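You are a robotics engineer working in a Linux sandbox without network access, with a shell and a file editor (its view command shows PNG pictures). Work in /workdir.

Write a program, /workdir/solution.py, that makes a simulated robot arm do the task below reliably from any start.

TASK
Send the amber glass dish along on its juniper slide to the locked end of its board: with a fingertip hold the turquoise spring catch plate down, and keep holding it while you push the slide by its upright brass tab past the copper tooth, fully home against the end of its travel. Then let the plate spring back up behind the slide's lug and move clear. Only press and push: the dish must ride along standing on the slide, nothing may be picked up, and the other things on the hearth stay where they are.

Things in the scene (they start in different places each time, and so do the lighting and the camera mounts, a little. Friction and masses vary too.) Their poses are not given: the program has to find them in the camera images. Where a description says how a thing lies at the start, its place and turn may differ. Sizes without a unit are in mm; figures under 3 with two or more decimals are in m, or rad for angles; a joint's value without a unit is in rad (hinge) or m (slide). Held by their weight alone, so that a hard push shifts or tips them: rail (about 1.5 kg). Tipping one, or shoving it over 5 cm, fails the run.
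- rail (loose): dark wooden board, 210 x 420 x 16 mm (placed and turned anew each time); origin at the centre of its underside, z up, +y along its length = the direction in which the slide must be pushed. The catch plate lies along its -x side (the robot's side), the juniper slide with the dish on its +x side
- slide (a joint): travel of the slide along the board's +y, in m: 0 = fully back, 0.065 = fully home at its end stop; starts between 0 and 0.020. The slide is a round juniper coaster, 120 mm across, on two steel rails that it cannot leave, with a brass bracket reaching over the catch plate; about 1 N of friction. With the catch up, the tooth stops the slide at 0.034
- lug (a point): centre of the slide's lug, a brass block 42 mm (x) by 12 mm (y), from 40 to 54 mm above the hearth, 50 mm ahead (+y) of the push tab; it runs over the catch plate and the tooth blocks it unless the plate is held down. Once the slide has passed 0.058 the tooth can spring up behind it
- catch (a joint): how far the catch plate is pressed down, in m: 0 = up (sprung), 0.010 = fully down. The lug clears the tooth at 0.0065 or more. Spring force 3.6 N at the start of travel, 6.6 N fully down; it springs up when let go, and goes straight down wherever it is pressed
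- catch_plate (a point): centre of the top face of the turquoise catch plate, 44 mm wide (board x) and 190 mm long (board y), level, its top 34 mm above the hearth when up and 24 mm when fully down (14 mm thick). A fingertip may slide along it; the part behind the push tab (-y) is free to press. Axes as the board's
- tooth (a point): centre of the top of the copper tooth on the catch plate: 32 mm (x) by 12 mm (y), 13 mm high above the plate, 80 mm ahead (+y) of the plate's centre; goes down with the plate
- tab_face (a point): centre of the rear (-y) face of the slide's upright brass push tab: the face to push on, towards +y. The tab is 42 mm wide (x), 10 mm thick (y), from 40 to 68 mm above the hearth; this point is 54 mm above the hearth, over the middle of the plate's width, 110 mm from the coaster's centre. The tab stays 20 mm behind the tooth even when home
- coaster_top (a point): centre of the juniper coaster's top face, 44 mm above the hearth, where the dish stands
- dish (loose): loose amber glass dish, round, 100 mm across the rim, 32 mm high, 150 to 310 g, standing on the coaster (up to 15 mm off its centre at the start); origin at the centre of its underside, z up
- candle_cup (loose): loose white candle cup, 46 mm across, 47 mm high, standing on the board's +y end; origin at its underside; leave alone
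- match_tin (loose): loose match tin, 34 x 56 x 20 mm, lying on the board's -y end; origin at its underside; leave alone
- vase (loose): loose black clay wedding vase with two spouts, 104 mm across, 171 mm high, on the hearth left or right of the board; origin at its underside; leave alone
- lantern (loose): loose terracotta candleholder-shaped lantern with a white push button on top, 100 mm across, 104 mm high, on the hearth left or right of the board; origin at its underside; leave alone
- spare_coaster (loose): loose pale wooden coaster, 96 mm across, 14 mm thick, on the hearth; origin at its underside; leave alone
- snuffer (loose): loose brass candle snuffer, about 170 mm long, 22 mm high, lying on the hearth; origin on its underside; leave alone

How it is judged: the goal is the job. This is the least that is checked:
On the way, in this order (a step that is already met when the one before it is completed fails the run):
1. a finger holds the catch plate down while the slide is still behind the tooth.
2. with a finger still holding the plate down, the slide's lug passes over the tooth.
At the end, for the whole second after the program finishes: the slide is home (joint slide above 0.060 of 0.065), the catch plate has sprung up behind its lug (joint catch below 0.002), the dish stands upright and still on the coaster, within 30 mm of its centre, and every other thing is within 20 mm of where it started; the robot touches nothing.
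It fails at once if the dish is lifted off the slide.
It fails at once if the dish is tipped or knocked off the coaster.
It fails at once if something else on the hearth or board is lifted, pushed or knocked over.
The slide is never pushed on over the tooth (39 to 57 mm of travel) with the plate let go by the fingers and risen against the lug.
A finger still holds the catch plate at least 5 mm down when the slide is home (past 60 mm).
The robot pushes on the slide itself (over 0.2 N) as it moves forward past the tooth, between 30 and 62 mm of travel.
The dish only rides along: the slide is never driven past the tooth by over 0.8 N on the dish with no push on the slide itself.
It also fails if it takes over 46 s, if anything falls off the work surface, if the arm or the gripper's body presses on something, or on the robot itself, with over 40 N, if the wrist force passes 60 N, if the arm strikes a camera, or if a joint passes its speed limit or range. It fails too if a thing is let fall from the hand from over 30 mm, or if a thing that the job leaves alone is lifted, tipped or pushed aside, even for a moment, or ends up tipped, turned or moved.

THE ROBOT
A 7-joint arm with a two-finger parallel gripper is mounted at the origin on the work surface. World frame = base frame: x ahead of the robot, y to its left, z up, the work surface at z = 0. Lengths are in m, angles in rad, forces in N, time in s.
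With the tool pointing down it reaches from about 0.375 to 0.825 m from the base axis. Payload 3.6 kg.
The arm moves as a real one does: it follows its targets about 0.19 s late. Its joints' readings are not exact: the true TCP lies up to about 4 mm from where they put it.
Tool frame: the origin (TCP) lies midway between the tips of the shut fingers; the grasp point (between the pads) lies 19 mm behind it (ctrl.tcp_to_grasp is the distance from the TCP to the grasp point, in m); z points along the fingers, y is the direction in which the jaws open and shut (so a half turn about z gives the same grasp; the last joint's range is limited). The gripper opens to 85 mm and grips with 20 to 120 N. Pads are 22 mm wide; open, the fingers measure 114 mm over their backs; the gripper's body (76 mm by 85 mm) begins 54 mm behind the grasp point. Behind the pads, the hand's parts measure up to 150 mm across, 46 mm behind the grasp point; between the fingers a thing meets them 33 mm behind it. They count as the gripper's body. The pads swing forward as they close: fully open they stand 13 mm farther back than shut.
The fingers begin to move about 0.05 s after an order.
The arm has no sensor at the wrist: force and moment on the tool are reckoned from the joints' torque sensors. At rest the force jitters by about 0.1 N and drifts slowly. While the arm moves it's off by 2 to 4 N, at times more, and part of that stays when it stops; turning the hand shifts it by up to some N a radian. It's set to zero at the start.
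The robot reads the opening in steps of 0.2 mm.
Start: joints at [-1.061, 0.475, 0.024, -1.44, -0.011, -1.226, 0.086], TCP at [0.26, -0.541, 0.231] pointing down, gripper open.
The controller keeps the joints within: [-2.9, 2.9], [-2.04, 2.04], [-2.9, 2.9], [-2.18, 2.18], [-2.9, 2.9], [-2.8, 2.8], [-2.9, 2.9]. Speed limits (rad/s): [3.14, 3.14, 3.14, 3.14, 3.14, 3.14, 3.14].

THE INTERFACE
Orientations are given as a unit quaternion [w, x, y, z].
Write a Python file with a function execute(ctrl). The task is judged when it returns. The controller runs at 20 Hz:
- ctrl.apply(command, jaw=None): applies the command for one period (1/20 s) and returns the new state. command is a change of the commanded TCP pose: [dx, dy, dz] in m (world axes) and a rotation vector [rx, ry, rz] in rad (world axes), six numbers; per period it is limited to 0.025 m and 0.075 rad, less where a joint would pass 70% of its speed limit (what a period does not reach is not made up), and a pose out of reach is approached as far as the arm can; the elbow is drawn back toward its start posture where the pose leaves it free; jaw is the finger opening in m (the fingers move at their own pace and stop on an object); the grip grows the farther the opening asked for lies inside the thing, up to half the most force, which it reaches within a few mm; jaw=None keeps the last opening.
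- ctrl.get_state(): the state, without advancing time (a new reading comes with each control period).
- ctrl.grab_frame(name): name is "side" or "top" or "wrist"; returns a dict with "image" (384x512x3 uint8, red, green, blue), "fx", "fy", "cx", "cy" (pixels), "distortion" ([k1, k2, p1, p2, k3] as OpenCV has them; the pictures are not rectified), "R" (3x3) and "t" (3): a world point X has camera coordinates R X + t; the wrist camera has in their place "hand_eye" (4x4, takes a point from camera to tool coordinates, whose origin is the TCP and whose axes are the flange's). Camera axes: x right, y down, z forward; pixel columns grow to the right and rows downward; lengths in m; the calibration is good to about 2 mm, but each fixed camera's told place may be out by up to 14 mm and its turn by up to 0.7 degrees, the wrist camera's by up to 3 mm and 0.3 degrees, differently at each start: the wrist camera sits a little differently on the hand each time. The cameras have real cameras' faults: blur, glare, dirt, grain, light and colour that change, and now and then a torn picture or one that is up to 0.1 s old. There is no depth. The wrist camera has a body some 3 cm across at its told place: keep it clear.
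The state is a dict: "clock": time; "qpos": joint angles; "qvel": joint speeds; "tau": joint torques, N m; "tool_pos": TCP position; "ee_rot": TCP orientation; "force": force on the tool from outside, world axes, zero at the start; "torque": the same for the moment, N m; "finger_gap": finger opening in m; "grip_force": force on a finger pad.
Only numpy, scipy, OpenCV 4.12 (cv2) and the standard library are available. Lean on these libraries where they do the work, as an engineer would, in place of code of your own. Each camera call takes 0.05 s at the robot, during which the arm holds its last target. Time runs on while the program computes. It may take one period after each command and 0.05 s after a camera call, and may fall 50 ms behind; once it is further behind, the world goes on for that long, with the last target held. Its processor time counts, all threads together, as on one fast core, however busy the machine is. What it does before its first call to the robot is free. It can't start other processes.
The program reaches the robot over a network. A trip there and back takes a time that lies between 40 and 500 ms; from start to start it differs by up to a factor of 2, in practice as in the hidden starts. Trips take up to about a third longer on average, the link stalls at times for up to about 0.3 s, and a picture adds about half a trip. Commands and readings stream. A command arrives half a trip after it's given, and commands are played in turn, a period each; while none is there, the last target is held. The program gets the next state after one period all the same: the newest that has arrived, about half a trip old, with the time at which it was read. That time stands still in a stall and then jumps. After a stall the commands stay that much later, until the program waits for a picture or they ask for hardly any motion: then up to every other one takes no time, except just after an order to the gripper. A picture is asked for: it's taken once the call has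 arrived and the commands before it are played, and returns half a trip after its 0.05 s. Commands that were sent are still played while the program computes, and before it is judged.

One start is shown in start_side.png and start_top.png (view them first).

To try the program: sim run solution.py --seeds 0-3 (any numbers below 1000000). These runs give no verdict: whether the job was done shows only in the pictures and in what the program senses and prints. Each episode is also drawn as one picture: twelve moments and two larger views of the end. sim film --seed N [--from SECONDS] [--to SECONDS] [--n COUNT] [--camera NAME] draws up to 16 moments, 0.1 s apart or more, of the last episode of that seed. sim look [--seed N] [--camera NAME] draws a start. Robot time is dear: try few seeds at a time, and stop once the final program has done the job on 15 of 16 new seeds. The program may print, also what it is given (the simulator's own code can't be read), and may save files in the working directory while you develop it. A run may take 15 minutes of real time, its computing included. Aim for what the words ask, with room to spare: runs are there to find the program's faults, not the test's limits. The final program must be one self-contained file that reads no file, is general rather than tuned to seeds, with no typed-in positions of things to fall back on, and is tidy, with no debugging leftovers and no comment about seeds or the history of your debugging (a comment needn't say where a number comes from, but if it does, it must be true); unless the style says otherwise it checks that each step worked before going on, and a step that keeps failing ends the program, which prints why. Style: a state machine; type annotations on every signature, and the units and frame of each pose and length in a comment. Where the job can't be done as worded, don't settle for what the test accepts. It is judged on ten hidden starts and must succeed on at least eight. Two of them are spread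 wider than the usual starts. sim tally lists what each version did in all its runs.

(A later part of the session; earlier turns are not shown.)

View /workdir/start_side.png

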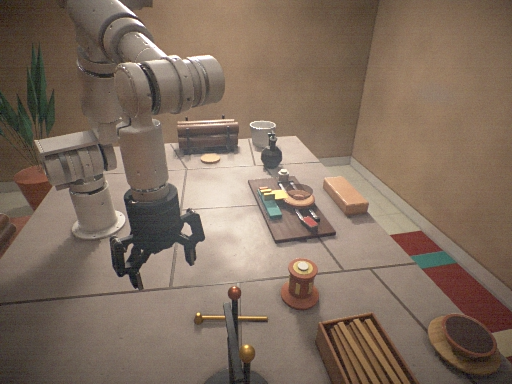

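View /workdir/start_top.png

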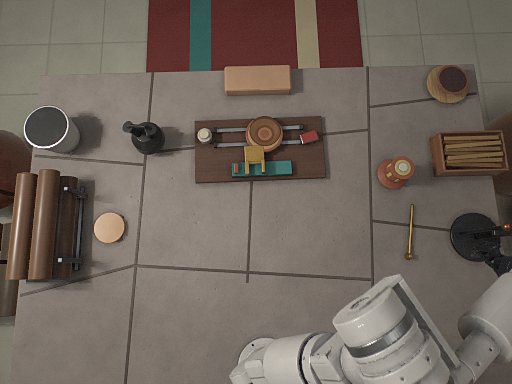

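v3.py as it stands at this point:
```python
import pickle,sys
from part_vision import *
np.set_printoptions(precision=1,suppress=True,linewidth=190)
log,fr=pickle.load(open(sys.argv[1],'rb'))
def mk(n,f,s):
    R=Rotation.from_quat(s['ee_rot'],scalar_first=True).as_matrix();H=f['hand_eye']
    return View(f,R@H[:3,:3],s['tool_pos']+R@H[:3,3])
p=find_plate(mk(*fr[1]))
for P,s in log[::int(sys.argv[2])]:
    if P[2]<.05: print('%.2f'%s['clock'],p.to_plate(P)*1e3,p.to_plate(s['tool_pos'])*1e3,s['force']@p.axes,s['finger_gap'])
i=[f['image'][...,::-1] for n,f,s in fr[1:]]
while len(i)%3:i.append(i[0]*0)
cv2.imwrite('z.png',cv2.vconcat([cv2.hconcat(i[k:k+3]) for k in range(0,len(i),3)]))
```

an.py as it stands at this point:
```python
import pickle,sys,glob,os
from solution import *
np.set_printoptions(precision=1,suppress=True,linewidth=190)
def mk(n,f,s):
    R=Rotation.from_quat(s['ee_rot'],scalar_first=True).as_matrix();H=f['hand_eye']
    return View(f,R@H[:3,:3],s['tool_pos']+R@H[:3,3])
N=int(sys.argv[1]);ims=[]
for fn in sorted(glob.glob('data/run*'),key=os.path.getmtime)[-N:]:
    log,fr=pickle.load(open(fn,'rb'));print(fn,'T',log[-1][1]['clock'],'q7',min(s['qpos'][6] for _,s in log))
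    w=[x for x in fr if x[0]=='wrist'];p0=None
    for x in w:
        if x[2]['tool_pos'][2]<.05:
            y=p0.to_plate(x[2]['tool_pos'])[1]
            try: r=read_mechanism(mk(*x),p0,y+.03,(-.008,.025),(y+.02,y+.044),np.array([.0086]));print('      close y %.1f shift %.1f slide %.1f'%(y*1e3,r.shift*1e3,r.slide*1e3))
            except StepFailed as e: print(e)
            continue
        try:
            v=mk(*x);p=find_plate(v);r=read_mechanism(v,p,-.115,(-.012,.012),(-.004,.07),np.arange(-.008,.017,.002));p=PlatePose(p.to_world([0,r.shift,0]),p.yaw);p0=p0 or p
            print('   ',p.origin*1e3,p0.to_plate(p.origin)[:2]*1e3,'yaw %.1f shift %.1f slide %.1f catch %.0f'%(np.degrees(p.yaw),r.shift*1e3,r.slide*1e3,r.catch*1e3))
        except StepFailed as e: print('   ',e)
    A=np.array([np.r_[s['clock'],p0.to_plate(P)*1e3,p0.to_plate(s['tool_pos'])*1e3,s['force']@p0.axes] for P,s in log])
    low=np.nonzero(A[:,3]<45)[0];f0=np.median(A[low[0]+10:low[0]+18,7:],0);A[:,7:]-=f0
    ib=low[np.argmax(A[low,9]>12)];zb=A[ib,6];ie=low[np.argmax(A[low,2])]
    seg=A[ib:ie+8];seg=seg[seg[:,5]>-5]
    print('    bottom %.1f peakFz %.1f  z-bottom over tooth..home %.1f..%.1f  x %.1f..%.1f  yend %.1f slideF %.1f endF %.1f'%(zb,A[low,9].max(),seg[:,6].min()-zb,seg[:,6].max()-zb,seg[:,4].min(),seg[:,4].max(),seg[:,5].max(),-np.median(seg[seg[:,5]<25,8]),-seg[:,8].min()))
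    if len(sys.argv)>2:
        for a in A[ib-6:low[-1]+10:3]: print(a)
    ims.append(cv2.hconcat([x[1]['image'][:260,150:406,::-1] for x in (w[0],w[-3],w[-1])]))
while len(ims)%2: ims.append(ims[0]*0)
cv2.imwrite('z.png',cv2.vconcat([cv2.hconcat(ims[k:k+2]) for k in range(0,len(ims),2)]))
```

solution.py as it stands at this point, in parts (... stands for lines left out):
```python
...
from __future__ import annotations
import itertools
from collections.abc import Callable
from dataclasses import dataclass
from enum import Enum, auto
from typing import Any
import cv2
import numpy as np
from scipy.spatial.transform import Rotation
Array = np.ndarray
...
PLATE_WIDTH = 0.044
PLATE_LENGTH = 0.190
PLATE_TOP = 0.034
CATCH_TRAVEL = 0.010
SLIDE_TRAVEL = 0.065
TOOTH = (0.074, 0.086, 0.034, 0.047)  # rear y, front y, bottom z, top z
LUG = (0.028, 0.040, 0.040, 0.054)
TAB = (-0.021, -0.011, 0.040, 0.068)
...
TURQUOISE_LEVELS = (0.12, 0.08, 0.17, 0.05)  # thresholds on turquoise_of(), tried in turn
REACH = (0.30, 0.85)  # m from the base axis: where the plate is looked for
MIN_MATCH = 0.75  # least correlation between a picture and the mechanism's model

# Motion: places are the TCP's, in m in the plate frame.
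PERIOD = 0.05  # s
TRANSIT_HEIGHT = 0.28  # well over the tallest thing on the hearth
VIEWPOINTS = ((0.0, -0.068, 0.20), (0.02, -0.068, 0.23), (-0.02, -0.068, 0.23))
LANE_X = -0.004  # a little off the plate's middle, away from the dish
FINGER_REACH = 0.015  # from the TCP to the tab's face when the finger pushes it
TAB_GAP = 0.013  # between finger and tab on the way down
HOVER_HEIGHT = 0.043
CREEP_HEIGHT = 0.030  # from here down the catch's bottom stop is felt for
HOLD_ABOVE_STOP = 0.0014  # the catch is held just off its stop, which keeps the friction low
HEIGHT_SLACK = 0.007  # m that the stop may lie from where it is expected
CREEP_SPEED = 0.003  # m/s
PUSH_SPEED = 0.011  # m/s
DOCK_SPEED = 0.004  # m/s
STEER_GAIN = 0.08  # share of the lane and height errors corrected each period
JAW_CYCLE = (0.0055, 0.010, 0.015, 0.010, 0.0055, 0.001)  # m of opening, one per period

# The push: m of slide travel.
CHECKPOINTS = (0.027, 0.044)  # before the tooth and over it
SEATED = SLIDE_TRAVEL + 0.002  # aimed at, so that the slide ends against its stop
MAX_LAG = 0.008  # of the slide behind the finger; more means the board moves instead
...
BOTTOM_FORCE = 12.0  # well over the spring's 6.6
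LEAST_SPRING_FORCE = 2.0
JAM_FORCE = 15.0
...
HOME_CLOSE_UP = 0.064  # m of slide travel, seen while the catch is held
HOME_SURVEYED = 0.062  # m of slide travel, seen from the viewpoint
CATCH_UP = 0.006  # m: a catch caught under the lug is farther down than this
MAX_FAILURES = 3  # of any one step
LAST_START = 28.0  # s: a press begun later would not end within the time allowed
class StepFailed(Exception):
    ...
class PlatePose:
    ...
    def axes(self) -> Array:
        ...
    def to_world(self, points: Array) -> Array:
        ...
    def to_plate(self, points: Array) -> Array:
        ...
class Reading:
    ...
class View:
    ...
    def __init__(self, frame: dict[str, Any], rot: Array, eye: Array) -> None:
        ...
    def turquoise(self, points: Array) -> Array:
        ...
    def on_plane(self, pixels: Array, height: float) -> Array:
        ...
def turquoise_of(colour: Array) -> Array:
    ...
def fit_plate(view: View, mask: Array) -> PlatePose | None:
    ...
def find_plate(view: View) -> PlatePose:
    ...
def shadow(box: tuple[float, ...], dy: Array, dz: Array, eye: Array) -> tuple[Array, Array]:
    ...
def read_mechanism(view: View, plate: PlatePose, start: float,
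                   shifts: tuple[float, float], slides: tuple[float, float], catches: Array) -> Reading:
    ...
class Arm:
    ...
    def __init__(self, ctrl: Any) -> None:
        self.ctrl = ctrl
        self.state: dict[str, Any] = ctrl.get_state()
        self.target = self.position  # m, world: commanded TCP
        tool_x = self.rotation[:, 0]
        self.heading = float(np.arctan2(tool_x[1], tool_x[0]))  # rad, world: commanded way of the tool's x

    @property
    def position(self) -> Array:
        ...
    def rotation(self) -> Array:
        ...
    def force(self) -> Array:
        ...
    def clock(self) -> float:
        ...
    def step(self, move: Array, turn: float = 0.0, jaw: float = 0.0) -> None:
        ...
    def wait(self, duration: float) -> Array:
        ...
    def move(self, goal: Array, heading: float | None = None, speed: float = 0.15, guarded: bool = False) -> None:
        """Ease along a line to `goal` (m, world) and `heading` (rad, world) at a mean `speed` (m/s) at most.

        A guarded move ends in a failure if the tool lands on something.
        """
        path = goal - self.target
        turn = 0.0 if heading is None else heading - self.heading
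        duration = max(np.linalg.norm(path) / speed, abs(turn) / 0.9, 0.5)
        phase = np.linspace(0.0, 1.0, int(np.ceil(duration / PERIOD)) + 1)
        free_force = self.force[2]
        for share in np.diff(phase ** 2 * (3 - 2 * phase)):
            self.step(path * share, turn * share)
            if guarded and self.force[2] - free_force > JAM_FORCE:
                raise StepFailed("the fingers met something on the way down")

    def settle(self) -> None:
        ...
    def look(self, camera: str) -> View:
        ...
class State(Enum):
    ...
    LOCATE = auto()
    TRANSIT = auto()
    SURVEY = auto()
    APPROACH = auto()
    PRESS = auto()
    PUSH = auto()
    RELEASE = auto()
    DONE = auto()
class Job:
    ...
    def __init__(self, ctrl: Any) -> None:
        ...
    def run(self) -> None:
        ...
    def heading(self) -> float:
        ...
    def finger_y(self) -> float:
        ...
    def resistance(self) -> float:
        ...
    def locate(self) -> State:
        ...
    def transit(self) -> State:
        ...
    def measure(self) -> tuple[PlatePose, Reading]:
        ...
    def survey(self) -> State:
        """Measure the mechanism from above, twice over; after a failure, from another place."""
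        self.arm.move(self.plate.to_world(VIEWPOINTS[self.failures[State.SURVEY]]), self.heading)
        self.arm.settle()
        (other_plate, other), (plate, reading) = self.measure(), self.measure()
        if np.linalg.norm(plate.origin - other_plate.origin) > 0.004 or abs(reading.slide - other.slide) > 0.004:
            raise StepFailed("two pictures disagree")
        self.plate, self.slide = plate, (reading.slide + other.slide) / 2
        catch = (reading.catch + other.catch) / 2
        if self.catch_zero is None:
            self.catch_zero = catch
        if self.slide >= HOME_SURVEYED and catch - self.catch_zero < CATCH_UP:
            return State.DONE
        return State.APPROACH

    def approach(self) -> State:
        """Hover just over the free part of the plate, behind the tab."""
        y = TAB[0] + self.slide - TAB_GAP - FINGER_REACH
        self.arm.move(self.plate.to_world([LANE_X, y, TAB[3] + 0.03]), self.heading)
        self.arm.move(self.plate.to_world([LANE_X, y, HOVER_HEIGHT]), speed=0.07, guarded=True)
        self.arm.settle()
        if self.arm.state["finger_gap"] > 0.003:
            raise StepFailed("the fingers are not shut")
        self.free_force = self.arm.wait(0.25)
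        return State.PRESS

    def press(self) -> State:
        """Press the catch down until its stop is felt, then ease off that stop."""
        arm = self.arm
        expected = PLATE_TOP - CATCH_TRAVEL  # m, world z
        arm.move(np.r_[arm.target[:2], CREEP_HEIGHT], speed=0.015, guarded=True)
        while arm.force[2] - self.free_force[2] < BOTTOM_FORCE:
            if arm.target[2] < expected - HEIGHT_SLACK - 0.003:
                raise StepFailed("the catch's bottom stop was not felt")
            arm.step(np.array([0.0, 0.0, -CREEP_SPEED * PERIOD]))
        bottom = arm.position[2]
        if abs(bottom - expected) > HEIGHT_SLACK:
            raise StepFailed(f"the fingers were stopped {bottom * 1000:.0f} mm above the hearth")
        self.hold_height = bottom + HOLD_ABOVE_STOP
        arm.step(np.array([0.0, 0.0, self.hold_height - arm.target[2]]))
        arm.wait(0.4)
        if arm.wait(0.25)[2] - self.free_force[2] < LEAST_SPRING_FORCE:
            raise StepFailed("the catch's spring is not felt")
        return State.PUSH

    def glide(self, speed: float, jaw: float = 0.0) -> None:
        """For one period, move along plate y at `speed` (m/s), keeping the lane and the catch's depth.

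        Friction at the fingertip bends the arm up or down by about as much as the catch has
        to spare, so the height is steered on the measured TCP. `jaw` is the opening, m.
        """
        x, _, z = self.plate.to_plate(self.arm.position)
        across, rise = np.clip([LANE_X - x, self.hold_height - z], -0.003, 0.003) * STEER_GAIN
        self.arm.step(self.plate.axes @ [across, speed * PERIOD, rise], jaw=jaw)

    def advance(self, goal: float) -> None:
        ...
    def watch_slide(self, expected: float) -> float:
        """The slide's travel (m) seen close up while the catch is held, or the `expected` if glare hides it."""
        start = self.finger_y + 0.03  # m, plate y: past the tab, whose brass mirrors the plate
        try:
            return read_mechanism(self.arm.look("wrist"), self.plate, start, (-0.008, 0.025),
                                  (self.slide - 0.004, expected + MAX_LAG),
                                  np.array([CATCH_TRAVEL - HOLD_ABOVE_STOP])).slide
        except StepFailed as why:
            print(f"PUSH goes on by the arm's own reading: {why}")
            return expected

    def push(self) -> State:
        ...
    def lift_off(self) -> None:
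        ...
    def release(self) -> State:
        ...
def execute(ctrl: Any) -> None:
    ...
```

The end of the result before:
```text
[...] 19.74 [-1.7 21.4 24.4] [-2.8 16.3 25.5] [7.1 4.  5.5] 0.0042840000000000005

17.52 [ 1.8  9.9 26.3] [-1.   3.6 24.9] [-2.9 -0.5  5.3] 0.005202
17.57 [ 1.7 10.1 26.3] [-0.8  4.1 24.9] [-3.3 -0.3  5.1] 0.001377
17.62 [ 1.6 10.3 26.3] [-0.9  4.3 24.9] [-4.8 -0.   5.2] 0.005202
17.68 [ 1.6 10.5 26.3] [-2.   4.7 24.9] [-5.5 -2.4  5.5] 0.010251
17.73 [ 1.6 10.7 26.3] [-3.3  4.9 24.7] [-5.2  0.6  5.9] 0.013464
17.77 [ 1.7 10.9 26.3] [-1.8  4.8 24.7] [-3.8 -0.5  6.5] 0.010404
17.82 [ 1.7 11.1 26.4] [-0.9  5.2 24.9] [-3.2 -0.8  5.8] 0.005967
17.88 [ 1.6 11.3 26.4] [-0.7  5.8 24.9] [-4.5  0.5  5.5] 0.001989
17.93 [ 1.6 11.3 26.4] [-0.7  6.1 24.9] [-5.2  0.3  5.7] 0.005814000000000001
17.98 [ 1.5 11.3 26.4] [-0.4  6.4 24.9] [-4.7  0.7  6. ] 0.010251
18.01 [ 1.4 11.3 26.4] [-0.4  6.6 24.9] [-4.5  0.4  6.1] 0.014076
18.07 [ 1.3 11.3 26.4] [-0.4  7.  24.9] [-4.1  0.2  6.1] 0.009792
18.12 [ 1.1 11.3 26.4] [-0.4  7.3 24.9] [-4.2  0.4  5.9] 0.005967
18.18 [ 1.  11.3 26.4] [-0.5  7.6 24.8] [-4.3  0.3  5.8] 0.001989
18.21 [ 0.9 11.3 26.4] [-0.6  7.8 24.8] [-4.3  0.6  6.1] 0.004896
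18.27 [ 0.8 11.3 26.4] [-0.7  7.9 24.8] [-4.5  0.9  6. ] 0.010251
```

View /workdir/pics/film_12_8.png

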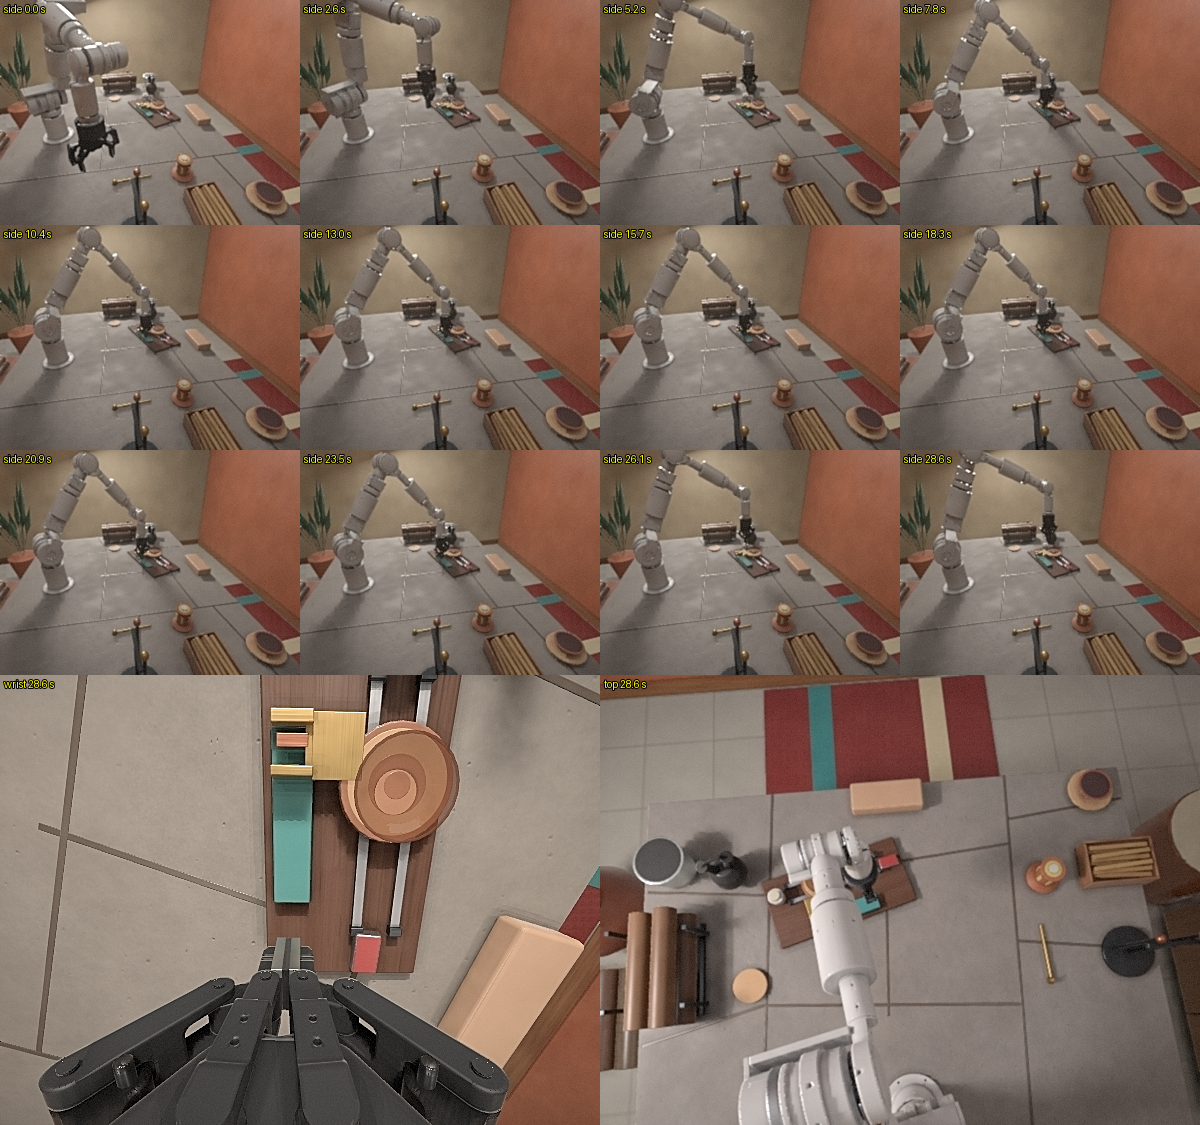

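```bash
cd /workdir; python3 v3.py data/run_027134.pkl 2 | awk '$1>13.3 && $1<16.5' | cut -c1-85; cat > v5.py <<'E'
import pickle,glob,os,sys
import numpy as np
for fn in sorted(glob.glob('data/run*'),key=os.path.getmtime)[-int(sys.argv[1]):]:
    log,fr=pickle.load(open(fn,'rb'))
    A=np.array([[s['clock'],P[2],s['tool_pos'][2],s['finger_gap'],s['force'][2]] for P,s in log])
    k=np.nonzero((A[:,1]<.03)&(A[:,3]>.0008))[0];A=A[k[0]:k[-1]:1];n=len(A)//10*10
    B=A[:n].reshape(-1,10,5)
    print(fn,'grab %.2f'%(fr[2][2]['clock']-fr[1][2]['clock']));
    for nm,v in(('cmd',B[:,:,1].mean(1)*1e3),('z  ',B[:,:,2].mean(1)*1e3),('Fz ',B[:,:,4].max(1))): print('  ',nm,' '.join('%4.1f'%x for x in v))
E
python3 v5.py 4
```

```text
13.39 [ -2.8 -24.9  25.8] [ -5.9 -31.   24.3] [8.3 4.8 5.1] 0.002754
13.48 [ -2.4 -23.8  25.9] [ -8.1 -31.   24.2] [3.  5.2 4.7] 0.010251
13.58 [ -2.  -22.7  26. ] [ -6.  -31.1  24.6] [8.8 6.  5.4] 0.009639
13.68 [ -1.7 -21.6  26.1] [ -5.3 -30.8  24.8] [8.1 4.2 5.3] 0.001989
13.79 [ -1.5 -20.5  26.1] [ -7.2 -30.1  24.9] [3.7 5.4 5.4] 0.011169
13.88 [ -1.  -19.4  26.1] [ -5.3 -29.8  25.4] [7.6 3.9 4.9] 0.009639
13.98 [ -0.9 -18.3  26. ] [ -4.4 -28.4  25.6] [8.2 3.6 4.6] 0.001989
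14.08 [ -0.9 -17.2  25.8] [ -3.6 -27.   25.9] [9.9 4.6 4. ] 0.010251
14.19 [ -1.  -16.1  25.6] [ -3.7 -25.8  26.2] [8.9 3.8 4.1] 0.008721
14.29 [ -1.  -15.   25.4] [ -3.6 -24.5  26.3] [8.2 4.5 4. ] 0.002754
14.39 [ -1.1 -13.9  25.2] [ -2.1 -23.6  26.6] [10.   3.3  4.4] 0.011322
14.49 [ -1.5 -12.8  24.9] [ -2.8 -22.7  26.7] [9.6 4.1 4.2] 0.008721
14.58 [ -1.7 -11.7  24.6] [ -2.9 -20.9  26.5] [8.9 3.2 3.9] 0.001989
14.69 [ -1.9 -10.6  24.3] [ -3.1 -18.5  26.4] [8.5 3.2 4.4] 0.011322
14.75 [-2.  -9.7 24.1] [ -2.5 -17.5  26.3] [9.6 2.5 3.8] 0.012546
14.88 [-2.3 -9.  23.9] [ -2.4 -15.5  26.3] [8.  1.7 3.4] 0.001989
14.99 [-2.6 -8.3 23.6] [  0.1 -14.7  26.5] [11.6  2.8  3.7] 0.011169
15.08 [-3.1 -7.8 23.4] [ -1.8 -14.   26.2] [7.6 1.  5.6] 0.009639
15.19 [-3.4 -7.3 23.2] [ -2.7 -12.8  25.8] [8.1 2.5 7.8] 0.002754
15.29 [-3.6 -6.9 23. ] [ -0.2 -12.1  26. ] [11.5  2.9  8.3] 0.011169
15.39 [-4.1 -6.5 22.8] [ -2.5 -11.4  25.7] [ 5.   3.7 12. ] 0.008721
15.48 [-4.3 -6.1 22.7] [ -3.4 -10.8  25.4] [ 7.9  2.7 12.3] 0.001836
15.59 [-4.5 -5.7 22.6] [ -0.7 -10.3  25.5] [11.5  3.5 12.5] 0.011322
15.68 [-5.  -5.7 22.5] [-2.7 -9.8 25.3] [ 7.1  3.7 15. ] 0.009639
15.78 [-5.1 -5.7 22.5] [-4.1 -9.6 24.9] [ 6.4  3.7 18.1] 0.001377
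15.88 [-5.2 -5.7 22.5] [-1.1 -9.3 25.2] [13.8  3.2 17.9] 0.010251
15.99 [-5.7 -5.7 22.4] [-3.5 -8.8 24.9] [ 5.7  4.5 23.1] 0.008721
16.40 [-5.6 -4.6 22.6] [-4.6 -7.9 23.8] [ 7.8  2.8 14.9] 0.010098000000000001
data/run_355829.pkl grab 0.20
   cmd 25.6 25.3 24.7 24.5 24.5 24.6 24.6 24.6 24.7 24.7 24.7 24.6 24.6 24.6 24.7 24.7 24.7 24.7 24.6
   z   24.7 25.8 25.5 25.0 24.9 24.9 24.9 25.0 24.8 25.0 25.0 25.0 25.0 24.9 24.8 25.0 25.0 25.0 25.0
   Fz   6.1  5.7  6.2  7.1  6.1  5.4  5.6  6.2  6.5  5.9  5.4  5.9  6.2  6.0  5.0  5.6  6.1  6.5  6.8
data/run_366923.pkl grab 0.17
   cmd 25.5 25.9 26.3 26.6 26.5 26.3 26.4 26.5 26.4 26.3 26.3 26.4 26.5 26.3 26.3 26.2 26.3 26.2
   z   24.4 24.5 24.3 24.9 25.2 25.0 24.8 24.9 25.2 25.0 24.9 24.9 25.0 25.1 25.0 24.9 24.9 25.3
   Fz   5.0  5.5  4.6  3.2  4.1  4.6  4.8  5.1  5.6  4.0  6.5  6.1  6.1  6.3  6.2  5.2  5.2  4.2
data/run_532014.pkl grab 0.20
   cmd 25.6 25.5 25.0 24.7 24.6 24.6 24.6 24.7 24.7 24.8 24.7 24.7 24.8 24.8 24.8 24.8 24.8 24.8 24.8 24.8
   z   24.4 25.6 25.4 25.0 25.0 24.9 24.9 24.9 24.8 25.0 24.9 24.9 24.9 24.9 24.9 24.9 24.8 25.0 25.0 24.9
   Fz   7.7  6.1  5.2  6.7  6.0  7.2  6.0  5.7  7.4  7.3  6.0  6.3  6.4  7.1  8.3  8.4  6.9  7.6  6.7  7.0
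data/run_027134.pkl grab 0.13
   cmd 25.8 26.0 25.2 23.9 22.9 22.5 23.1 23.9 24.7 25.2 25.0 24.7 24.2 23.8 23.8 24.4 25.2 25.6
   z   24.2 25.3 26.5 26.4 25.7 24.9 23.8 23.9 24.0 24.8 25.3 25.4 25.5 25.2 24.4 23.9 24.0 24.8
   Fz   6.0  5.4  5.3  5.6 13.7 23.1 21.4 15.4 12.1  5.1  4.7  5.5  5.7  7.1  5.9 10.2  6.6  6.1
```

```bash
cd /workdir; python3 - <<'E'
s=open('solution.py').read()
def rep(a,b):
    global s
    assert s.count(a)==1,(a,s.count(a)); s=s.replace(a,b)
def between(a,b,new):
    global s
    i=s.index(a);j=s.index(b,i);s=s[:i]+new+s[j:]
rep("FINGER_REACH = 0.015  #","""LEAN = np.radians(12.0)  # fingertips ahead of the hand, so the wider finger links cannot ride on the tab
TIP_DROP = 0.011 * np.sin(LEAN)  # of the leaning pad's rear edge below the TCP
FINGER_REACH = 0.009  #""")
rep("HOVER_HEIGHT = 0.043","HOVER_HEIGHT = 0.043 + TIP_DROP");rep("CREEP_HEIGHT = 0.030","CREEP_HEIGHT = 0.029 + TIP_DROP")
rep("TAB_GAP = 0.013","TAB_GAP = 0.015")
rep("expected = PLATE_TOP - CATCH_TRAVEL  # m, world z","expected = PLATE_TOP - CATCH_TRAVEL + TIP_DROP  # m, world z of the TCP")
rep("STEER_GAIN = 0.08  # share of the lane and height errors corrected each period","LANE_GAIN, HEIGHT_GAIN = 0.03, 0.06  # share of the error corrected each period")
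rep("        across, rise = np.clip([LANE_X - x, self.hold_height - z], -0.003, 0.003) * STEER_GAIN\n",
"""        across = LANE_GAIN * np.clip(LANE_X - x, -0.003, 0.003)
        rise = HEIGHT_GAIN * np.clip(self.hold_height - z, -0.002, 0.0007)  # slower up: too high meets the tooth
""")
rep("commanded way of the tool's x\n","commanded way of the tool's x\n        self.lean = 0.0  # rad that the fingers are commanded to point towards that heading\n")
between("    def step(","    def wait",'''    def step(self, move: Array, turn: float = 0.0, tilt: float = 0.0, jaw: float = 0.0) -> None:
        """For one period, add `move` (m, world) to the target, `turn` to the heading and `tilt` to the lean (rad).

        `jaw` is the fingers' opening, m.
        """
        before = Rotation.from_euler("ZY", [self.heading, -self.lean])
        self.target = self.target + move
        self.heading += turn
        self.lean += tilt
        change = Rotation.from_euler("ZY", [self.heading, -self.lean]) * before.inv()
        self.state = self.ctrl.apply(np.r_[move, change.as_rotvec()], jaw=jaw)

''')
between("    def move(","        phase =",'''    def move(self, goal: Array, heading: float | None = None, lean: float | None = None,
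             speed: float = 0.15, guarded: bool = False) -> None:
        """Ease along a line to `goal` (m, world), `heading` and `lean` (rad), at a mean `speed` (m/s) at most.

        A guarded move ends in a failure if the tool lands on something.
        """
        path = goal - self.target
        turn = 0.0 if heading is None else heading - self.heading
        tilt = 0.0 if lean is None else lean - self.lean
        duration = max(np.linalg.norm(path) / speed, abs(turn) / 0.9, abs(tilt) / 0.3, 0.5)
''')
rep("self.step(path * share, turn * share)","self.step(path * share, turn * share, tilt * share)")
rep("[State.SURVEY]]), self.heading)","[State.SURVEY]]), self.heading, lean=0.0)")
rep("TAB[3] + 0.03]), self.heading)","TAB[3] + 0.03]), self.heading, LEAN)")
rep("start = self.finger_y + 0.03 ","start = self.finger_y + FINGER_REACH + 0.015 ")
open('solution.py','w').write(s)
a=open('an.py').read()
a=a.replace("y+.03,(-.008,.025),(y+.02,y+.044)","y+.024,(-.008,.025),(y+.014,y+.04)").replace("A[:,3]<45","A[:,3]<47")
open('an.py','w').write(a)
from scipy.spatial.transform import Rotation as R
print(R.from_euler("ZY",[1.57,-.2]).apply([0,0,-1]))
E
cat solution.py logger.py > dev.py; sim run dev.py --seeds 5,8,10; python3 an.py 3; python3 v5.py 3
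```

View /workdir/z.png

```text
[ 1.58205695e-04  1.98669268e-01 -9.80066578e-01]
seed 5: ran (28.39 s)
  peaks (forces smoothed over 0.04 s; joint_speed as a share of its limit): {'wrist_N': 16.48, 'joint_speed': 0.25}
  printed:
    PUSH failed: the slide stays at 46 mm while the finger moves on
    Done: the slide is home (64.2 mm by the camera) and the catch is up.
    data/run_532014.pkl
seed 8: ran (27.98 s)
  peaks (forces smoothed over 0.04 s; joint_speed as a share of its limit): {'wrist_N': 19.23, 'joint_speed': 0.21}
  printed:
    PUSH failed: the slide stays at 47 mm while the finger moves on
    Done: the slide is home (65.2 mm by the camera) and the catch is up.
    data/run_027134.pkl
seed 10: ran (28.78 s)
  peaks (forces smoothed over 0.04 s; joint_speed as a share of its limit): {'wrist_N': 19.31, 'joint_speed': 0.19}
  printed:
    PUSH failed: the slide stays at 47 mm while the finger moves on
    Done: the slide is home (64.2 mm by the camera) and the catch is up.
    data/run_924757.pkl
seed 5 drawn, picture: /workdir/pics/film_15_5.png
seed 8 drawn, picture: /workdir/pics/film_15_8.png
seed 10 drawn, picture: /workdir/pics/film_15_10.png
3 run
data/run_027134.pkl T 26.3083 q7 -1.8144280664510974
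    [550.9 139.3   0. ] [0. 0.] yaw 16.0 shift 0.0 slide 17.5 catch -2
    [550.9 139.3   0. ] [-0. -0.] yaw 15.8 shift 0.0 slide 17.5 catch -2
      close y -1.3 shift -0.5 slide 29.2
      close y 15.4 shift -0.5 slide 44.9
      close y 41.5 shift 5.0 slide 66.0
    [548.7 146.    0. ] [-0.3  7. ] yaw 14.7 shift 7.5 slide 65.5 catch -4
    [548.9 146.1   0. ] [-0.   7.1] yaw 14.8 shift 1.0 slide 65.0 catch -4
    bottom 24.4 peakFz 18.4  z-bottom over tooth..home 0.6..3.1  x -5.6..-2.4  yend 41.9 slideF 1.8 endF 6.7
data/run_532014.pkl T 26.6917 q7 -1.7542880365625666
    [499.3 -25.1   0. ] [0. 0.] yaw -12.9 shift 0.0 slide 1.0 catch 0
    [499.1 -25.6   0. ] [-0.1 -0.6] yaw -13.0 shift 0.0 slide 1.0 catch 0
      close y -1.3 shift -1.0 slide 32.7
      close y 10.2 shift -1.0 slide 43.2
      close y 34.7 shift 1.5 slide 65.7
    [499.7 -22.9   0. ] [-0.1  2.2] yaw -13.8 shift 0.0 slide 64.5 catch -2
    [499.3 -22.2   0. ] [-0.7  2.8] yaw -13.1 shift 1.0 slide 64.0 catch 0
    bottom 24.6 peakFz 18.1  z-bottom over tooth..home 1.2..1.7  x -4.5..-2.4  yend 34.7 slideF 2.3 endF 5.2
data/run_924757.pkl T 27.075 q7 -1.3736176123174904
    [592.2  50.2   0. ] [0. 0.] yaw -20.3 shift 0.0 slide 10.0 catch 0
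    [591.9  49.8   0. ] [-0.1 -0.4] yaw -20.5 shift -0.5 slide 10.5 catch 0
      close y -1.2 shift -0.5 slide 27.8
      close y 16.4 shift -0.5 slide 44.9
      close y 39.2 shift 2.0 slide 65.2
    [593.  53.   0.] [-0.1  2.9] yaw -20.7 shift 1.0 slide 64.0 catch 0
    [592.8  52.4   0. ] [-0.1  2.3] yaw -20.8 shift 0.5 slide 64.5 catch 0
    bottom 24.4 peakFz 19.3  z-bottom over tooth..home 1.1..1.5  x -5.5..-3.2  yend 39.2 slideF 3.2 endF 7.3
data/run_027134.pkl grab 0.13
   cmd 26.3 26.7 27.1 27.5 27.9 28.4 28.8 29.2 29.1 28.8 28.5 28.4 28.4 28.4 28.4 28.4 28.4
   z   24.8 24.8 24.8 24.9 24.9 25.0 25.1 25.5 26.2 26.4 26.1 25.9 25.8 25.9 25.8 25.8 26.0
   Fz  12.5 11.5 11.1  9.1  8.6  7.4  6.1  7.0  5.2  5.0  4.9  5.5  5.5  5.3  5.7  5.1  5.4
data/run_532014.pkl grab 0.17
   cmd 26.4 26.8 27.1 27.0 26.7 26.4 26.4 26.4 26.4 26.4 26.4 26.4 26.4 26.4 26.4 26.4 26.4 26.4 26.4 26.4 26.3
   z   24.9 25.2 25.9 26.4 26.5 26.2 26.0 26.0 26.0 25.9 26.0 25.9 25.9 26.0 26.0 25.9 25.9 26.0 26.0 26.0 26.3
   Fz  10.9  6.2  5.1  5.3  4.9  6.0  5.3  5.1  4.7  6.0  5.2  5.2  5.4  5.7  5.9  5.9  6.3  6.6  6.1  5.7  4.8
data/run_924757.pkl grab 0.15
   cmd 26.3 26.5 26.3 26.3 26.2 26.2 26.2 26.2 26.2 26.2 26.2 26.2 26.2 26.2 26.2 26.3 26.3 26.3 26.3 26.3
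   z   25.0 26.0 26.1 25.9 25.8 25.8 25.8 25.8 25.8 25.8 25.8 25.8 25.8 25.8 25.7 25.8 25.8 25.8 25.8 25.8
   Fz  17.8  6.6  6.0  5.1  4.8  4.8  4.8  5.5  5.5  5.2  5.3  6.0  5.9  6.1  6.4  5.8  5.6  5.5  5.3  4.2
```

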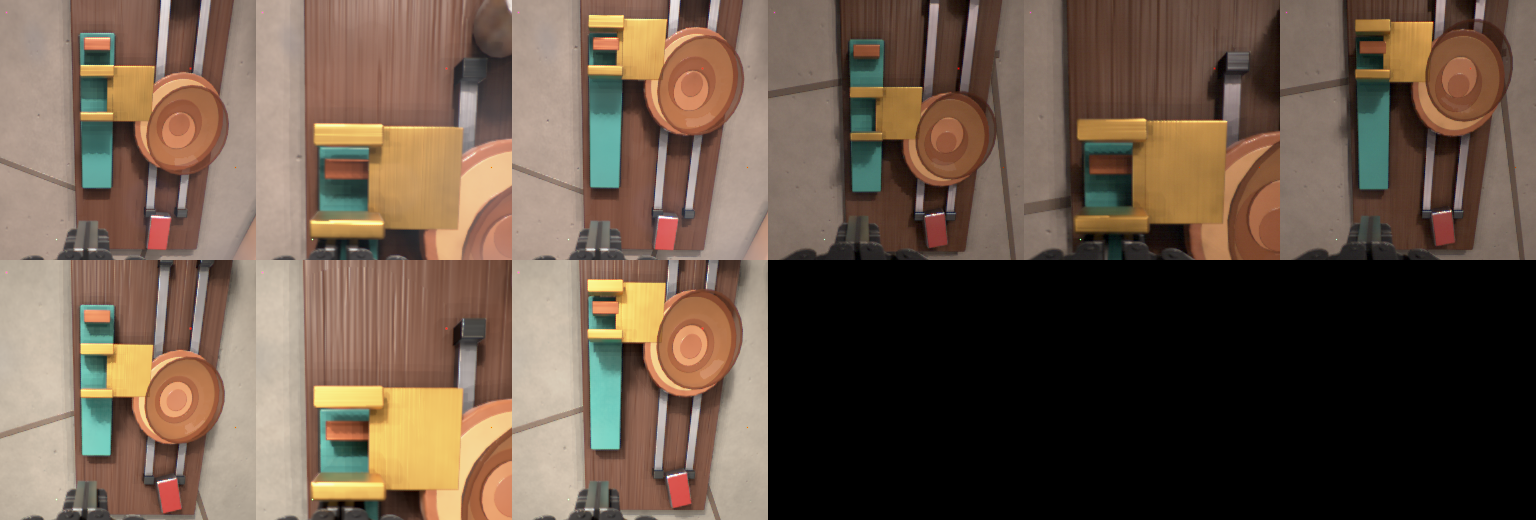

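```bash
cd /workdir; python3 v3.py data/run_027134.pkl 1 | awk '$1>19.3 && $1<24' | cut -c1-85; python3 -c "
import pickle,numpy as np
from scipy.spatial.transform import Rotation as R
log,fr=pickle.load(open('data/run_027134.pkl','rb'))
for n,f,s in fr: print(np.degrees(np.arccos(-R.from_quat(np.roll(s['ee_rot'],-1)).as_matrix()[2,2])),s['qpos'].round(2))"
```

```text
19.51 [-1.1 20.1 28.4] [-3.  15.4 25.8] [8.1 3.2 5.2] 0.0010710000000000001
19.57 [-1.1 20.6 28.4] [-3.  15.4 25.8] [8.  3.3 4.9] 0.0010710000000000001
19.62 [-1.2 21.2 28.4] [-3.  15.4 25.8] [7.7 3.9 5.4] 0.0042840000000000005
19.65 [-1.2 21.7 28.4] [-3.1 15.6 25.8] [7.6 3.7 5.4] 0.006732
19.71 [-1.2 22.3 28.4] [-3.3 15.9 25.7] [7.4 3.8 5.5] 0.012240000000000001
19.75 [-1.2 22.8 28.4] [-3.3 16.2 25.6] [7.3 3.  5.5] 0.013464
19.82 [-1.2 23.4 28.4] [-3.1 16.5 25.7] [7.7 3.3 4.9] 0.0076500000000000005
19.86 [-1.3 23.9 28.4] [-3.  16.8 25.8] [7.6 3.1 5. ] 0.0042840000000000005
19.91 [-1.3 24.5 28.4] [-3.1 17.2 25.8] [7.3 3.4 5.3] 0.002754
19.97 [-1.3 25.  28.4] [-3.4 17.5 25.8] [7.  3.4 5.1] 0.007803
20.02 [-1.3 25.6 28.4] [-3.4 17.9 25.8] [7.3 3.4 4.7] 0.012240000000000001
20.06 [-1.4 26.1 28.4] [-3.4 18.2 25.8] [6.9 3.1 4.7] 0.013464
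20.12 [-1.4 26.7 28.4] [-3.4 18.6 25.9] [7.1 3.5 5.3] 0.0076500000000000005
20.16 [-1.4 27.2 28.4] [-3.4 19.  25.9] [6.9 3.4 5.2] 0.0042840000000000005
20.21 [-1.4 27.8 28.4] [-3.4 19.3 25.8] [7.3 3.5 5. ] 0.002754
20.27 [-1.4 28.3 28.4] [-3.5 19.7 25.8] [7.5 3.2 4.9] 0.007803
20.30 [-1.4 28.9 28.4] [-3.6 20.  25.8] [7.3 3.1 5.1] 0.010251
20.37 [-1.4 29.4 28.4] [-3.6 20.5 25.8] [7.3 3.1 5.3] 0.012546
20.42 [-1.4 30.  28.4] [-3.6 20.9 25.9] [7.  2.6 5. ] 0.0076500000000000005
20.47 [-1.5 30.5 28.4] [-3.6 21.3 25.9] [6.8 2.5 4.8] 0.003213
20.52 [-1.5 31.1 28.4] [-3.6 21.7 25.9] [6.9 1.9 4.9] 0.0038250000000000003
20.52 [-1.5 31.6 28.4] [-3.6 21.8 25.9] [6.8 2.  4.9] 0.00459
20.52 [-1.5 32.2 28.4] [-3.6 21.8 25.9] [6.8 2.  4.9] 0.00459
20.52 [-1.5 32.7 28.4] [-3.6 21.8 25.9] [6.8 2.  4.9] 0.00459
20.52 [-1.5 33.3 28.4] [-3.6 21.8 25.9] [6.8 2.  4.9] 0.00459
20.77 [-1.5 33.8 28.4] [-3.7 23.3 25.8] [6.4 0.5 4.8] 0.014994
20.82 [-1.5 34.4 28.4] [-3.7 23.3 25.9] [6.6 0.5 4.9] 0.014994
20.87 [-1.5 34.9 28.4] [-3.7 23.6 25.9] [7.  2.5 4.8] 0.010863000000000001
20.92 [-1.5 35.5 28.4] [-3.7 24.1 25.9] [6.7 3.1 5.1] 0.006273
20.96 [-1.5 36.  28.4] [-3.7 24.4 25.8] [6.8 3.2 5. ] 0.002295
21.01 [-1.5 36.6 28.4] [-3.6 24.8 25.9] [6.7 2.9 5.5] 0.00459
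21.07 [-1.5 37.1 28.4] [-3.6 25.4 25.8] [6.5 2.7 5.7] 0.009333000000000001
21.11 [-1.6 37.7 28.4] [-3.8 25.9 25.7] [6.5 2.7 5.4] 0.013464
21.16 [-1.6 38.2 28.4] [-3.8 26.4 25.7] [6.6 2.3 5.2] 0.011475
21.21 [-1.6 38.8 28.4] [-3.7 26.9 25.8] [6.3 2.3 5. ] 0.006732
21.26 [-1.6 39.3 28.4] [-3.7 27.5 25.8] [6.4 2.1 4.8] 0.002295
21.31 [-1.6 39.9 28.4] [-3.7 28.  25.8] [6.5 2.2 4.9] 0.00459
21.37 [-1.6 40.3 28.4] [-3.6 28.7 25.8] [6.6 2.1 5.1] 0.009333000000000001
21.42 [-1.6 40.8 28.4] [-3.7 29.3 25.8] [6.8 2.3 4.7] 0.014076
21.46 [-1.6 41.2 28.4] [-3.7 29.7 25.8] [6.9 2.5 4.7] 0.011475
21.51 [-1.6 41.6 28.4] [-3.7 30.3 25.8] [7.  2.3 4.5] 0.006732
21.57 [-1.6 42.  28.4] [-3.7 31.  25.8] [6.9 2.  4.3] 0.001683
21.61 [-1.6 42.4 28.4] [-3.7 31.4 25.8] [6.9 2.1 4.3] 0.00459
21.67 [-1.6 42.7 28.4] [-3.6 32.1 25.9] [6.7 2.3 4.7] 0.009333000000000001
21.71 [-1.6 43.  28.4] [-3.7 32.6 25.8] [6.6 2.4 4.5] 0.013464
21.76 [-1.6 43.2 28.4] [-3.7 33.1 25.8] [6.8 2.5 4.9] 0.011475
21.81 [-1.6 43.5 28.4] [-3.7 33.6 25.8] [7.1 2.4 5. ] 0.006732
21.86 [-1.6 43.7 28.4] [-3.7 34.1 25.8] [6.6 2.4 4.8] 0.002295
21.92 [-1.7 43.9 28.4] [-3.7 34.6 25.8] [6.3 1.9 5.4] 0.004896
21.97 [-1.7 44.1 28.4] [-3.7 35.1 25.8] [6.4 1.9 5.3] 0.009333000000000001
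22.02 [-1.7 44.3 28.4] [-3.5 35.4 25.8] [7.6 0.7 4.6] 0.014076
22.06 [-1.7 44.5 28.4] [-3.6 35.5 25.8] [ 5.8 -0.2  5.1] 0.011475
22.10 [-1.7 44.7 28.4] [-4.  35.6 26. ] [ 5.5 -1.8  4.3] 0.007803
22.16 [-1.7 44.9 28.4] [-4.  36.4 26.3] [ 6.  -0.8  4.2] 0.002295
22.21 [-1.7 44.9 28.4] [-3.9 36.9 26.4] [ 6.  -1.4  3.7] 0.00459
22.26 [-1.7 44.9 28.3] [-3.9 37.5 26.7] [ 5.8 -0.7  3.5] 0.008721
22.32 [-1.7 44.9 28.3] [-4.  38.1 26.9] [ 5.3 -0.7  3.2] 0.014076
22.37 [-1.7 44.9 28.2] [-3.8 38.6 27.1] [ 7.5 -0.8  3.2] 0.010863000000000001
22.42 [-1.7 44.9 28.1] [-3.6 39.1 27.4] [ 7.  -0.4  3.4] 0.006273
22.47 [-1.7 44.9 28. ] [-3.6 39.5 27.5] [ 7.1 -0.5  3.5] 0.001683
22.52 [-1.7 44.9 27.9] [-3.7 39.7 27.5] [ 6.  -0.6  3.7] 0.004896
22.57 [-1.7 44.9 27.8] [-4.  39.9 27.4] [ 6.1 -0.5  3.6] 0.00918
22.96 [-1.7 44.6 27.7] [-5.6 41.6 27.3] [ 3.7 -0.3  6.2] 0.009945
23.00 [-1.6 44.3 27.7] [-5.6 41.6 27.4] [ 3.6 -0.3  6. ] 0.009945
23.06 [-1.6 44.  27.6] [-3.8 41.5 27.4] [10.   1.2  3.9] 0.005355
23.10 [-1.6 43.8 27.5] [-3.7 41.6 27.4] [6.5 0.1 6. ] 0.000612
23.16 [-1.6 43.5 27.4] [-3.6 41.7 27.4] [7.4 0.2 5.4] 0.000153
23.19 [-1.6 43.2 27.3] [-3.6 41.9 27.3] [7.3 0.  5.7] 0.000153
23.25 [-1.6 42.9 27.2] [-3.6 41.9 27.4] [ 7.3 -0.2  5.6] 0.000153
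23.30 [-1.6 42.7 27.1] [-3.6 41.9 27.4] [ 7.1 -0.1  5.5] 0.000153
23.34 [-1.6 42.4 27. ] [-3.6 41.9 27.4] [7.4 0.  5.5] 0.000153
23.40 [-1.6 42.1 26.9] [-3.6 41.9 27.4] [7.4 0.2 5.5] 0.000153
23.46 [-1.6 41.8 26.8] [-3.6 41.9 27.4] [ 7.4 -0.   5.5] 0.000153
23.51 [-1.6 41.5 26.7] [-3.6 41.9 27.4] [7.3 0.4 5.3] 0.000153
23.55 [-1.6 41.5 27. ] [-3.6 41.9 27.4] [7.2 0.1 5.4] 0.000153
23.59 [-1.6 41.2 27.7] [-3.6 41.9 27.4] [6.9 0.  5.5] 0.000153
23.66 [-1.6 40.9 28.8] [-3.6 41.9 27.3] [6.5 0.2 5.3] 0.000153
23.70 [-1.6 40.4 30.1] [-3.6 41.9 27.3] [6.2 0.5 5.5] 0.000153
23.76 [-1.6 39.9 31.7] [-3.5 41.9 27.3] [6.2 1.2 5.5] 0.0
23.80 [-1.6 39.3 33.4] [-3.5 41.9 27.3] [6.  1.6 5.6] 0.0
23.84 [-1.6 38.7 35.1] [-3.6 41.9 27.5] [7.3 2.2 2.9] 0.0
23.91 [-1.6 38.2 36.8] [-3.8 41.8 28.3] [ 9.6  2.8 -0.2] 0.0
23.95 [-1.6 37.7 38.3] [-4.  41.7 29.1] [10.7  2.5 -1.5] 0.0
0.26935946888836737 [-1.06  0.48  0.03 -1.44 -0.01 -1.22  0.08]
0.08287500572762603 [ 0.    0.41  0.27 -1.63 -0.12 -1.12 -1.55]
0.04274755063798827 [ 0.01  0.41  0.26 -1.63 -0.11 -1.12 -1.55]
11.751652655218903 [ 0.15  0.66  0.09 -1.72  0.21 -0.8  -1.77]
11.790792886564637 [ 0.18  0.66  0.09 -1.72  0.21 -0.79 -1.75]
11.829347853238277 [ 0.23  0.65  0.08 -1.73  0.22 -0.78 -1.71]
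0.03290351415188472 [ 0.22  0.45 -0.02 -1.56  0.01 -1.13 -1.64]
0.033741810405943096 [ 0.22  0.45 -0.02 -1.56  0.01 -1.13 -1.64]
```

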